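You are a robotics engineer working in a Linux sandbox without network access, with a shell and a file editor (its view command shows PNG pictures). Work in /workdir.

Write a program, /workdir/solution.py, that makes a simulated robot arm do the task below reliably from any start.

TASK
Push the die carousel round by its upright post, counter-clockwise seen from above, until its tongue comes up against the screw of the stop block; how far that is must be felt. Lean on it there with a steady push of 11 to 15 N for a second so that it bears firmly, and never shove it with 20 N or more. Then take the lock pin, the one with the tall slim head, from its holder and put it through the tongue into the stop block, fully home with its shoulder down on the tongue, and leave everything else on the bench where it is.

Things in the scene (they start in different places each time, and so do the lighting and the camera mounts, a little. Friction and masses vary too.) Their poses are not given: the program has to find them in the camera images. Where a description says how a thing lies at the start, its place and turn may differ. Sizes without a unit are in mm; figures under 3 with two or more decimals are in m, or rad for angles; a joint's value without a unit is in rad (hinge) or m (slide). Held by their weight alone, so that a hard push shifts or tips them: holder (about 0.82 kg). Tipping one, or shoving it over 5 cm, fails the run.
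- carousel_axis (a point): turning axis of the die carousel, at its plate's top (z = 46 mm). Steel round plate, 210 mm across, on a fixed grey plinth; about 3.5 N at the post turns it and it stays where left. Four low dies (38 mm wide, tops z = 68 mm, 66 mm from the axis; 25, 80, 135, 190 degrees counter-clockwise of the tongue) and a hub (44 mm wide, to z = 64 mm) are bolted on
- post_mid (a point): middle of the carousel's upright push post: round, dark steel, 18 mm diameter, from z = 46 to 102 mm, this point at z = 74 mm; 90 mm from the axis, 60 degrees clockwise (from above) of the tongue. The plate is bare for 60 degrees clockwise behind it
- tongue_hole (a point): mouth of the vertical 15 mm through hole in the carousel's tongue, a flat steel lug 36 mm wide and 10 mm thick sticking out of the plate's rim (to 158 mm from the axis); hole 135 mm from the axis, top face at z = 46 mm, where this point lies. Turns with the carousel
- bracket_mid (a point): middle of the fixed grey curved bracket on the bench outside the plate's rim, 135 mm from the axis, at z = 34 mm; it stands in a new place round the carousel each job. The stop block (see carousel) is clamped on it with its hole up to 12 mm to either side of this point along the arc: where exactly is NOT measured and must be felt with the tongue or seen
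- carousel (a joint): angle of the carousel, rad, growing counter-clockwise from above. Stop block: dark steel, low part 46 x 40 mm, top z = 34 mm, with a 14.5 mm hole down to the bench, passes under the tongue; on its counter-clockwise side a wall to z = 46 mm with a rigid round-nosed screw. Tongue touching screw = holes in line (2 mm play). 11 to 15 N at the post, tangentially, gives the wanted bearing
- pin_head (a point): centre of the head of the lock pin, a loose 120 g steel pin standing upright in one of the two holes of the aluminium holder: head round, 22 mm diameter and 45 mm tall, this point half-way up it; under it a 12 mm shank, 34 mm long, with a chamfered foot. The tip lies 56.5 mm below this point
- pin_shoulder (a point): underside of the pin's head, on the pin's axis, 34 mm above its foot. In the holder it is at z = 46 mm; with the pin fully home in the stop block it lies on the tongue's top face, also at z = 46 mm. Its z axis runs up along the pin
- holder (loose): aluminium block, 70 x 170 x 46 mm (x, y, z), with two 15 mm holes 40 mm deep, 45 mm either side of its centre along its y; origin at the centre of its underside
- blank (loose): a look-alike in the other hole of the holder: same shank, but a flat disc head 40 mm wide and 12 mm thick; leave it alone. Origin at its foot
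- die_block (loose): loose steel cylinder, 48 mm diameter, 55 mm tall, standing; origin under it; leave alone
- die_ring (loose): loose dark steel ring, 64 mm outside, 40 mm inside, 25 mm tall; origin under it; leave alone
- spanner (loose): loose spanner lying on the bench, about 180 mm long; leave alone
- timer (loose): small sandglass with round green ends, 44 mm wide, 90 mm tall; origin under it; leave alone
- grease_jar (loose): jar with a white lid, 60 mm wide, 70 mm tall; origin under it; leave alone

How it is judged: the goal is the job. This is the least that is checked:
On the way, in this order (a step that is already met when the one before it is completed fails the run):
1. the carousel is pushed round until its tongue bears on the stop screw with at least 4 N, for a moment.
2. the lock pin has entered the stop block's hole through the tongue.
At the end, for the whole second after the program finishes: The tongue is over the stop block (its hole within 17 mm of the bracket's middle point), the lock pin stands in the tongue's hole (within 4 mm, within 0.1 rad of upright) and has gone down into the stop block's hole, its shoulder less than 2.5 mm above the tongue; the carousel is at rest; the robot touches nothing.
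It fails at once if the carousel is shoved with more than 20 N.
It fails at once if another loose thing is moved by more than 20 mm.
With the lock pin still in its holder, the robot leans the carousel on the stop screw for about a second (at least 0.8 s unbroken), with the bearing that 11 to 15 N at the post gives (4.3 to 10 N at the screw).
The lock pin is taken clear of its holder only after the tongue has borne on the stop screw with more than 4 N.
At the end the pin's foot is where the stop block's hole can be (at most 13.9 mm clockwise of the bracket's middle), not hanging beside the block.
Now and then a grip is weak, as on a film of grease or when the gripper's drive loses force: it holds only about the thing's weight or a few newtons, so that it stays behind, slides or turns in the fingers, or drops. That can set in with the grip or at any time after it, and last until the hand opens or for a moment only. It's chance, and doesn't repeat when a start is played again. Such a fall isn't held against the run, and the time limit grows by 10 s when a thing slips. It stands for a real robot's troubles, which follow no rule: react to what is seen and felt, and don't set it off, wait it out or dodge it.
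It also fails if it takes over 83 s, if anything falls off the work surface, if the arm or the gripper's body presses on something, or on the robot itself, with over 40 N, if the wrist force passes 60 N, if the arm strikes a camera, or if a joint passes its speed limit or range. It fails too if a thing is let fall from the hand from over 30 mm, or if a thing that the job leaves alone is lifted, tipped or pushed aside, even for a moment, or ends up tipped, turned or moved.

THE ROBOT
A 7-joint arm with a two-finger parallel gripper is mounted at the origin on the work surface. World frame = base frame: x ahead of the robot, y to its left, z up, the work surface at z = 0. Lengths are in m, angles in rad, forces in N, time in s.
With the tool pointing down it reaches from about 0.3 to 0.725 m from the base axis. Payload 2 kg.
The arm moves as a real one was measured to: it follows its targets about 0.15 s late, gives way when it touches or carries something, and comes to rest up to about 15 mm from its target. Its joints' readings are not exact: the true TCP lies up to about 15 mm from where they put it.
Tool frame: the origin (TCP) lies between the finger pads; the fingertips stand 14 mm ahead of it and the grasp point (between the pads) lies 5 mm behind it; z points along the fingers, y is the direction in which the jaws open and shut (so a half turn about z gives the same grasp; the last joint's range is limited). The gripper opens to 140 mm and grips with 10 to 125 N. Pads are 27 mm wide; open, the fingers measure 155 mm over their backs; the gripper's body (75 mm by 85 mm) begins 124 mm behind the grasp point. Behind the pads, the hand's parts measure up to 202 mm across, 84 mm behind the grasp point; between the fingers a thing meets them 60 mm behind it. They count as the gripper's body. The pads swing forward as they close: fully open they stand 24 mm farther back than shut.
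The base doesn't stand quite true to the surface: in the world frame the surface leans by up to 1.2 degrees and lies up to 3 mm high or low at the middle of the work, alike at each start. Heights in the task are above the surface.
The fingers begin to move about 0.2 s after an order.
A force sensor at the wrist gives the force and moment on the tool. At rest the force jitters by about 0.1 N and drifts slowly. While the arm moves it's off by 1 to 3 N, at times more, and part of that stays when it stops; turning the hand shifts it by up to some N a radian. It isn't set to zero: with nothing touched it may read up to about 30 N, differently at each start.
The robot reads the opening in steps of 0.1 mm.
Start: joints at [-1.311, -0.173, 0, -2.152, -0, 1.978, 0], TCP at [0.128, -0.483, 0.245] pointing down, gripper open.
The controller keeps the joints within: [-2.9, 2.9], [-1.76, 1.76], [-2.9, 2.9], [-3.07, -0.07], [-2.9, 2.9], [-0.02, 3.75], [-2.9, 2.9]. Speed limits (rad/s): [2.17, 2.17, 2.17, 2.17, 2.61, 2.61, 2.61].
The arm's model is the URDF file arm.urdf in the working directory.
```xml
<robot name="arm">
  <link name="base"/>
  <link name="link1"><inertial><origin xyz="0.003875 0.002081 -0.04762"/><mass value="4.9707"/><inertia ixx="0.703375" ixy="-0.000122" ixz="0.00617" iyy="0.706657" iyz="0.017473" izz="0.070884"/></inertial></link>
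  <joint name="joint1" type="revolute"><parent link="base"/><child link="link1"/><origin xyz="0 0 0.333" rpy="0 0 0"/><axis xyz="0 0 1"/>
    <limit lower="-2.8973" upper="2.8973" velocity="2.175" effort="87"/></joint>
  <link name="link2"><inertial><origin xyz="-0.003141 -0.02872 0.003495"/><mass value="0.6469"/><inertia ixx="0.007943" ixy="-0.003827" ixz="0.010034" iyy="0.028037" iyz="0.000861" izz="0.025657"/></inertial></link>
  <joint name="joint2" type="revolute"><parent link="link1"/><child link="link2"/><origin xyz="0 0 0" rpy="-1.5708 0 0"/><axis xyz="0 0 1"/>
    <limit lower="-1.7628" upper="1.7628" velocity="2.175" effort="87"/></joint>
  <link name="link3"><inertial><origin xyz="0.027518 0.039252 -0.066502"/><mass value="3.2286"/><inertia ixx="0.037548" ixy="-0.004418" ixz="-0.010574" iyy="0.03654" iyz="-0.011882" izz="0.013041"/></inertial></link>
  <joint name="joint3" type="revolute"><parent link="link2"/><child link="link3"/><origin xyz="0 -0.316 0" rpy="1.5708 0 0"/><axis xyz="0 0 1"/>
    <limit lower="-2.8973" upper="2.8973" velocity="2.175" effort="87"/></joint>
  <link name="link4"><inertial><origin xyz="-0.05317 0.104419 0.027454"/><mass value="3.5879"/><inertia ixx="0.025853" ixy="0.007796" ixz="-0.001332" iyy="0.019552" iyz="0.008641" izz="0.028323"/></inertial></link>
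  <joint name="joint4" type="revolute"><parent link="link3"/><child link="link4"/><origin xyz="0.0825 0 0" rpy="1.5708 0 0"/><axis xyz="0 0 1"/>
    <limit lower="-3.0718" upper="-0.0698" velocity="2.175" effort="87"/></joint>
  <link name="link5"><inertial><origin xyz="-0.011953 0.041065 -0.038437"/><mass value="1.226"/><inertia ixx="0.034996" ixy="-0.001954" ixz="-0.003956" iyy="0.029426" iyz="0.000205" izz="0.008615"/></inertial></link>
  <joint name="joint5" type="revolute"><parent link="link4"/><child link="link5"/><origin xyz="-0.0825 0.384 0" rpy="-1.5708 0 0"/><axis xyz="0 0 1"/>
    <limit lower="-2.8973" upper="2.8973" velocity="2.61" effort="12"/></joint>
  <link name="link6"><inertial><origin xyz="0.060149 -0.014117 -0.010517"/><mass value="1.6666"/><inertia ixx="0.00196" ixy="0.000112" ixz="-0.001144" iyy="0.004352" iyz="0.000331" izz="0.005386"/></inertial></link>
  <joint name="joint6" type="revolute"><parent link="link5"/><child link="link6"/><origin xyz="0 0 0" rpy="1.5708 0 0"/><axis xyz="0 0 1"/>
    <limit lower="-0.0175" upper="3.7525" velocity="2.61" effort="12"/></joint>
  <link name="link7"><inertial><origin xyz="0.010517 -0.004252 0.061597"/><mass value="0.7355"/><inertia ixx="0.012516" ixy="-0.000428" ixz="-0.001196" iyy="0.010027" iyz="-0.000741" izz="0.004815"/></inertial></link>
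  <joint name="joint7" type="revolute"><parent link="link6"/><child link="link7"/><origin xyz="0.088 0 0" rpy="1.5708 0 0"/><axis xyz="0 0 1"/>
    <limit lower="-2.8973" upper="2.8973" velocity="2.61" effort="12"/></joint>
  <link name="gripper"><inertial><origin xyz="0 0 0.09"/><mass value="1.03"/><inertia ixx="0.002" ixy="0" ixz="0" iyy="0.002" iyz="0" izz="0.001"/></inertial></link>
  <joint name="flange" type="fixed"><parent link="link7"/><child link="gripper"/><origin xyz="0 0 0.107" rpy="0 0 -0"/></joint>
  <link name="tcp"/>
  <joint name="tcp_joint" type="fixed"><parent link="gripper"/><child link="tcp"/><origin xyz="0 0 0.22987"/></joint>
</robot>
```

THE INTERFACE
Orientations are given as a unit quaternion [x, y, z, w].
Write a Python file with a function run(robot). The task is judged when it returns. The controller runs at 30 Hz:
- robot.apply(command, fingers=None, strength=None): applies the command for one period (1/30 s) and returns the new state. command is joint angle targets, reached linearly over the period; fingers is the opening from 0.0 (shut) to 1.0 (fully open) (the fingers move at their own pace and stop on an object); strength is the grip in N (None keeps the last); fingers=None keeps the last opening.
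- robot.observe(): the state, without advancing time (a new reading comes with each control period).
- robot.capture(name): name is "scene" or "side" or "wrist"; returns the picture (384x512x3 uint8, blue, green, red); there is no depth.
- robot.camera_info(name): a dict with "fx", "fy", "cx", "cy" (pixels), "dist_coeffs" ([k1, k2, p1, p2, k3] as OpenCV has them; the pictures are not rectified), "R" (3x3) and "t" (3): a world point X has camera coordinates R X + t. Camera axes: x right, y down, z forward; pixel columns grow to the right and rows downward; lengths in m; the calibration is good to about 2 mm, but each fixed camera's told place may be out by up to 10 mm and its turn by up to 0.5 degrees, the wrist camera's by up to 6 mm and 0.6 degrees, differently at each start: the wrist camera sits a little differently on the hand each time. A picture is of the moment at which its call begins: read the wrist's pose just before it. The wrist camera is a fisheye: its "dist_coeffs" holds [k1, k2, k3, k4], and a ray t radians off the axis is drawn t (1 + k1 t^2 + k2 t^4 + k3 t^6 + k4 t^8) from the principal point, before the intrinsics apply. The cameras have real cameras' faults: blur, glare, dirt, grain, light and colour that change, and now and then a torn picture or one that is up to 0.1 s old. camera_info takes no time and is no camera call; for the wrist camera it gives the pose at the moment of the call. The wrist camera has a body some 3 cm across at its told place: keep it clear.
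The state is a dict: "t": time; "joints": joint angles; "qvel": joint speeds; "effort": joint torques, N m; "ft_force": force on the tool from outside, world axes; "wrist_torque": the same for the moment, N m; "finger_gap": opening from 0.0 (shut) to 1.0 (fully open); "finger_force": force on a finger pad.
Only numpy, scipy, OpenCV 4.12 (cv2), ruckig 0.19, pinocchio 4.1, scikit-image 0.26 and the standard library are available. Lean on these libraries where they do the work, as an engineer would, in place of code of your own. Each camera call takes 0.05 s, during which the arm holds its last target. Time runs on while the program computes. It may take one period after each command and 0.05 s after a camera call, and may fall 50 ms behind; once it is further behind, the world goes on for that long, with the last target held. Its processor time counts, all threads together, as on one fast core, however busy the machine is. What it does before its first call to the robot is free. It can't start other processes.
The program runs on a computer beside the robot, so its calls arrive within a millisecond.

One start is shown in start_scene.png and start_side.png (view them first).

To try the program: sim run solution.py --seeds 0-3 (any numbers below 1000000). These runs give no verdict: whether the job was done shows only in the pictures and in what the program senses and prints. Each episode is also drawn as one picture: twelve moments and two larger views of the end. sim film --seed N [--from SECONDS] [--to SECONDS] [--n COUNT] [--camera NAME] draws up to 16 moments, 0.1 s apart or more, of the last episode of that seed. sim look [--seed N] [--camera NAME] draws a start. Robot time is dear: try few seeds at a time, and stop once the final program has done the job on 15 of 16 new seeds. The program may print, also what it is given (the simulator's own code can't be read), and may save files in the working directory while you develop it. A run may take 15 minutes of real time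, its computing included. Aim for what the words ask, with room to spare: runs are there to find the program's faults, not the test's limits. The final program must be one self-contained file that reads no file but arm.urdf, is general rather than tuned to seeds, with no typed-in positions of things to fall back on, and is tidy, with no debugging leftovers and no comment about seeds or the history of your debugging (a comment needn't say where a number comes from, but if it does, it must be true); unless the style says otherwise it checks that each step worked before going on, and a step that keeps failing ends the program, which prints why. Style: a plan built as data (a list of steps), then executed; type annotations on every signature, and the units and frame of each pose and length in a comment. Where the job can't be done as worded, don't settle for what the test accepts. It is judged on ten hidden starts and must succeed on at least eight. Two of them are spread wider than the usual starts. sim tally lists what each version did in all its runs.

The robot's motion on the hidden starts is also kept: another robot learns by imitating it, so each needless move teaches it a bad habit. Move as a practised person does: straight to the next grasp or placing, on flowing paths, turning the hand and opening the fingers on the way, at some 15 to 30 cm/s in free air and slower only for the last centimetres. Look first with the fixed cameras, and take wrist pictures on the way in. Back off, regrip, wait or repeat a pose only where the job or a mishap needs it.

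View /workdir/start_scene.png

View /workdir/start_side.png

```bash
cd /workdir; ls -la; sim --help; sim run --help; sim look --help; sim film --help; nproc; python3 -V; free -g
```

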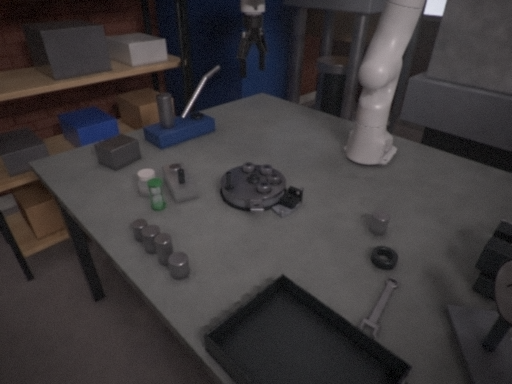

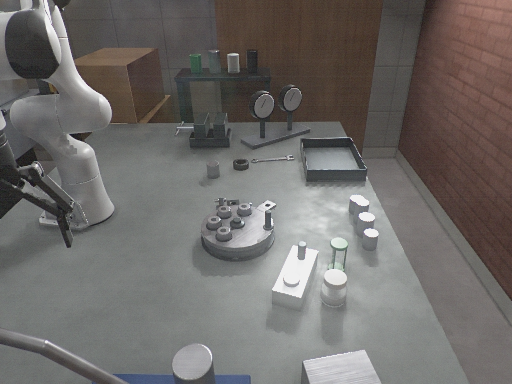

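```text
total 580
drwxr-xr-x  3 agent agent   4096 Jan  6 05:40 .
drwxr-xr-x 23 root  root    4096 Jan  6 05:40 ..
-rw-r--r--  1 agent agent   3564 Jan  1  1970 arm.urdf
drwxr-xr-x  2 agent agent   4096 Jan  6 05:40 pics
-rw-r--r--  1 agent agent 266625 Jan  1  1970 start_scene.png
-rw-r--r--  1 agent agent 304273 Jan  1  1970 start_side.png
usage: sim [-h] {run,look,film,tally} ...

positional arguments:
  {run,look,film,tally}

options:
  -h, --help            show this help message and exit
usage: sim run [-h] [--seeds SEEDS] [--film] program

positional arguments:
  program

options:
  -h, --help     show this help message and exit
  --seeds SEEDS
  --film
usage: sim look [-h] [--seed SEED] [--camera CAMERA]

options:
  -h, --help       show this help message and exit
  --seed SEED
  --camera CAMERA
usage: sim film [-h] [--seed SEED] [--from START] [--to STOP] [--n N]
                [--camera CAMERA]

options:
  -h, --help       show this help message and exit
  --seed SEED
  --from START
  --to STOP
  --n N
  --camera CAMERA
4
Python 3.13.15
               total        used        free      shared  buff/cache   available
Mem:               7           0           7           0           0           7
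Swap:              0           0           0
```

```bash
cd /workdir; ls pics; sim tally; for s in 0 1 2 3; do sim look --seed $s; done; sim look --seed 0 --camera wrist; ls pics; python3 -c "import matplotlib; print(matplotlib.__version__)"; pip list 2>/dev/null
```

```text
no runs yet
picture: /workdir/pics/look_1.png
picture: /workdir/pics/look_2.png
picture: /workdir/pics/look_3.png
picture: /workdir/pics/look_4.png
picture: /workdir/pics/look_5.png
look_1.png
look_2.png
look_3.png
look_4.png
look_5.png
Traceback (most recent call last):
  File "<string>", line 1, in <module>
    import matplotlib; print(matplotlib.__version__)
    ^^^^^^^^^^^^^^^^^
ModuleNotFoundError: No module named 'matplotlib'
```

View /workdir/pics/look_1.png

View /workdir/pics/look_2.png

View /workdir/pics/look_5.png

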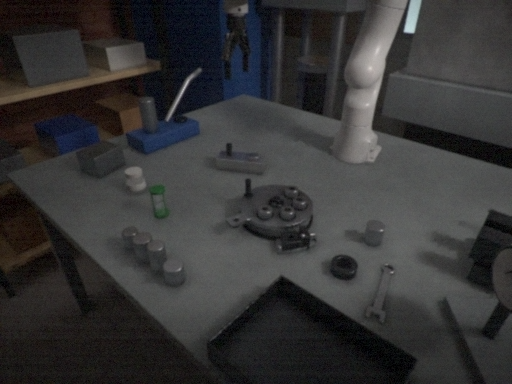

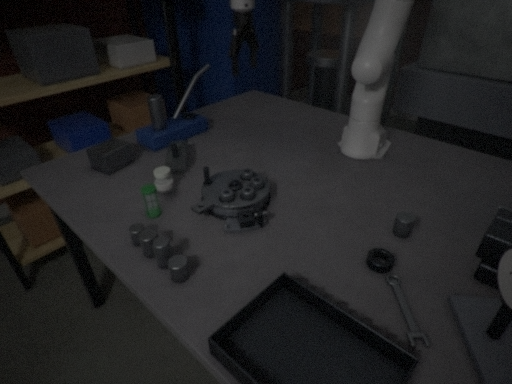

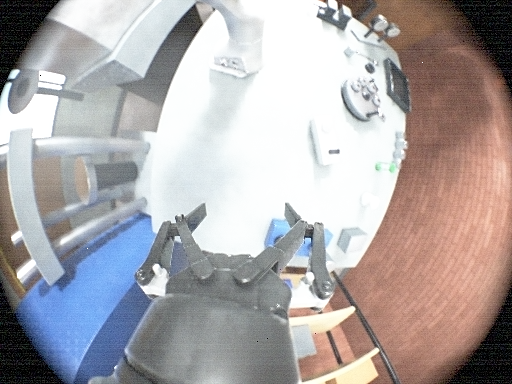

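```bash
cd /workdir; mkdir -p data dev; cat > dev/probe0.py <<'E'
import numpy as np, pickle, time, os, sys
def run(robot):
    np.set_printoptions(precision=4,suppress=True)
    d={}
    for c in ("scene","side","wrist"):
        d[c]=(robot.camera_info(c),[robot.capture(c) for _ in range(4)])
        print(c,d[c][0])
    d['s']=robot.observe(); print(d['s'])
    n=len([f for f in os.listdir('data') if f.startswith('p0_')])
    pickle.dump(d,open(f'data/p0_{time.time():.3f}.pkl','wb'))
E
time sim run dev/probe0.py --seeds 0-1; ls data pics
```

```text
seed 0: ran (1.9 s)
  peaks (forces smoothed over 0.04 s; joint_speed as a share of its limit): {'wrist_N': 0.07, 'joint_speed': 0.0}
  printed:
    scene {'fx': 343.84000000000003, 'fy': 343.68000000000006, 'cx': 256.3, 'cy': 191.82, 'dist_coeffs': array([-0.028 ,  0.0185,  0.    ,  0.    ,  0.    ]), 'R': array([[-0.6573,  0.7535,  0.0138],
           [ 0.3996,  0.364 , -0.8413],
           [-0.6389, -0.5475, -0.5404]]), 't': array([ 0.3687, -0.1395,  1.3533])}
    side {'fx': 369.616, 'fy': 369.728, 'cx': 258.42266666666666, 'cy': 193.20133333333334, 'dist_coeffs': array([ 0.0059, -0.0444, -0.0001, -0.0001,  0.03  ]), 'R': array([[ 0.9995,  0.0237, -0.0213],
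           [-0.0055, -0.5286, -0.8489],
           [-0.0314,  0.8486, -0.5282]]), 't': array([-0.5274,  0.0442,  1.2363])}
    wrist {'fx': 122.0, 'fy': 121.75999999999999, 'cx': 256.3, 'cy': 189.62, 'dist_coeffs': array([ 0.1013, -0.0175,  0.    ,  0.    ]), 'R': array([[ 0.9662,  0.2578, -0.0003],
           [ 0.2505, -0.9387,  0.2367],
           [ 0.0607, -0.2288, -0.9716]]), 't': array([-0.0224, -0.517 ,  0.3416])}
    {'t': 0.6, 'joints': array([-1.311 , -0.1729,  0.    , -2.1517,  0.    ,  1.9784,  0.    ]), 'qvel': array([ 0.0004, -0.0008, -0.0004,  0.0027,  0.0006, -0.002 ,  0.0007]), 'effort': array([  0.1614, -25.7837,  -0.0088,  23.9804,   0.6459,   2.5817,
             0.0421]), 'ft_force': array([ 2.1485,  3.9152, -6.7159]), 'wrist_torque': array([ 0.1427, -0.0054,  0.0429]), 'finger_force': 0.0, 'finger_gap': 0.9996785714285713}
seed 1: ran (1.9 s)
  peaks (forces smoothed over 0.04 s; joint_speed as a share of its limit): {'wrist_N': 0.07, 'joint_speed': 0.0}
  printed:
    scene {'fx': 343.84000000000003, 'fy': 343.68000000000006, 'cx': 256.3, 'cy': 191.82, 'dist_coeffs': array([-0.028 ,  0.0185,  0.    ,  0.    ,  0.    ]), 'R': array([[-0.6851,  0.7283, -0.0141],
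           [ 0.4128,  0.3723, -0.8313],
           [-0.6002, -0.5753, -0.5557]]), 't': array([ 0.4053, -0.1703,  1.3342])}
    side {'fx': 369.616, 'fy': 369.728, 'cx': 258.42266666666666, 'cy': 193.20133333333334, 'dist_coeffs': array([ 0.0059, -0.0444, -0.0001, -0.0001,  0.03  ]), 'R': array([[ 0.9983,  0.0573, -0.0144],
           [ 0.0173, -0.5166, -0.856 ],
           [-0.0565,  0.8543, -0.5167]]), 't': array([-0.5137,  0.0432,  1.25  ])}
    wrist {'fx': 122.0, 'fy': 121.75999999999999, 'cx': 256.3, 'cy': 189.62, 'dist_coeffs': array([ 0.1013, -0.0175,  0.    ,  0.    ]), 'R': array([[ 0.9662,  0.2578, -0.0003],
           [ 0.2505, -0.9387,  0.2367],
           [ 0.0607, -0.2288, -0.9716]]), 't': array([-0.0224, -0.517 ,  0.3416])}
    {'t': 0.6, 'joints': array([-1.311 , -0.1729, -0.    , -2.1517,  0.    ,  1.9784, -0.    ]), 'qvel': array([ 0.0001,  0.0001,  0.0003, -0.0021, -0.0002,  0.0022, -0.0006]), 'effort': array([  0.1661, -25.7709,  -0.005 ,  23.9874,   0.6552,   2.5909,
             0.0401]), 'ft_force': array([ 0.553 , -3.9916, -1.6849]), 'wrist_torque': array([-0.0053, -0.0022,  0.017 ]), 'finger_force': 0.0, 'finger_gap': 0.9996785714285713}
2 run
data:
p0_1799215021.156.pkl
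p0_1799215021.330.pkl

pics:
look_1.png
look_2.png
look_3.png
look_4.png
look_5.png

real	0m6.364s
user	0m0.024s
sys	0m0.020s
```

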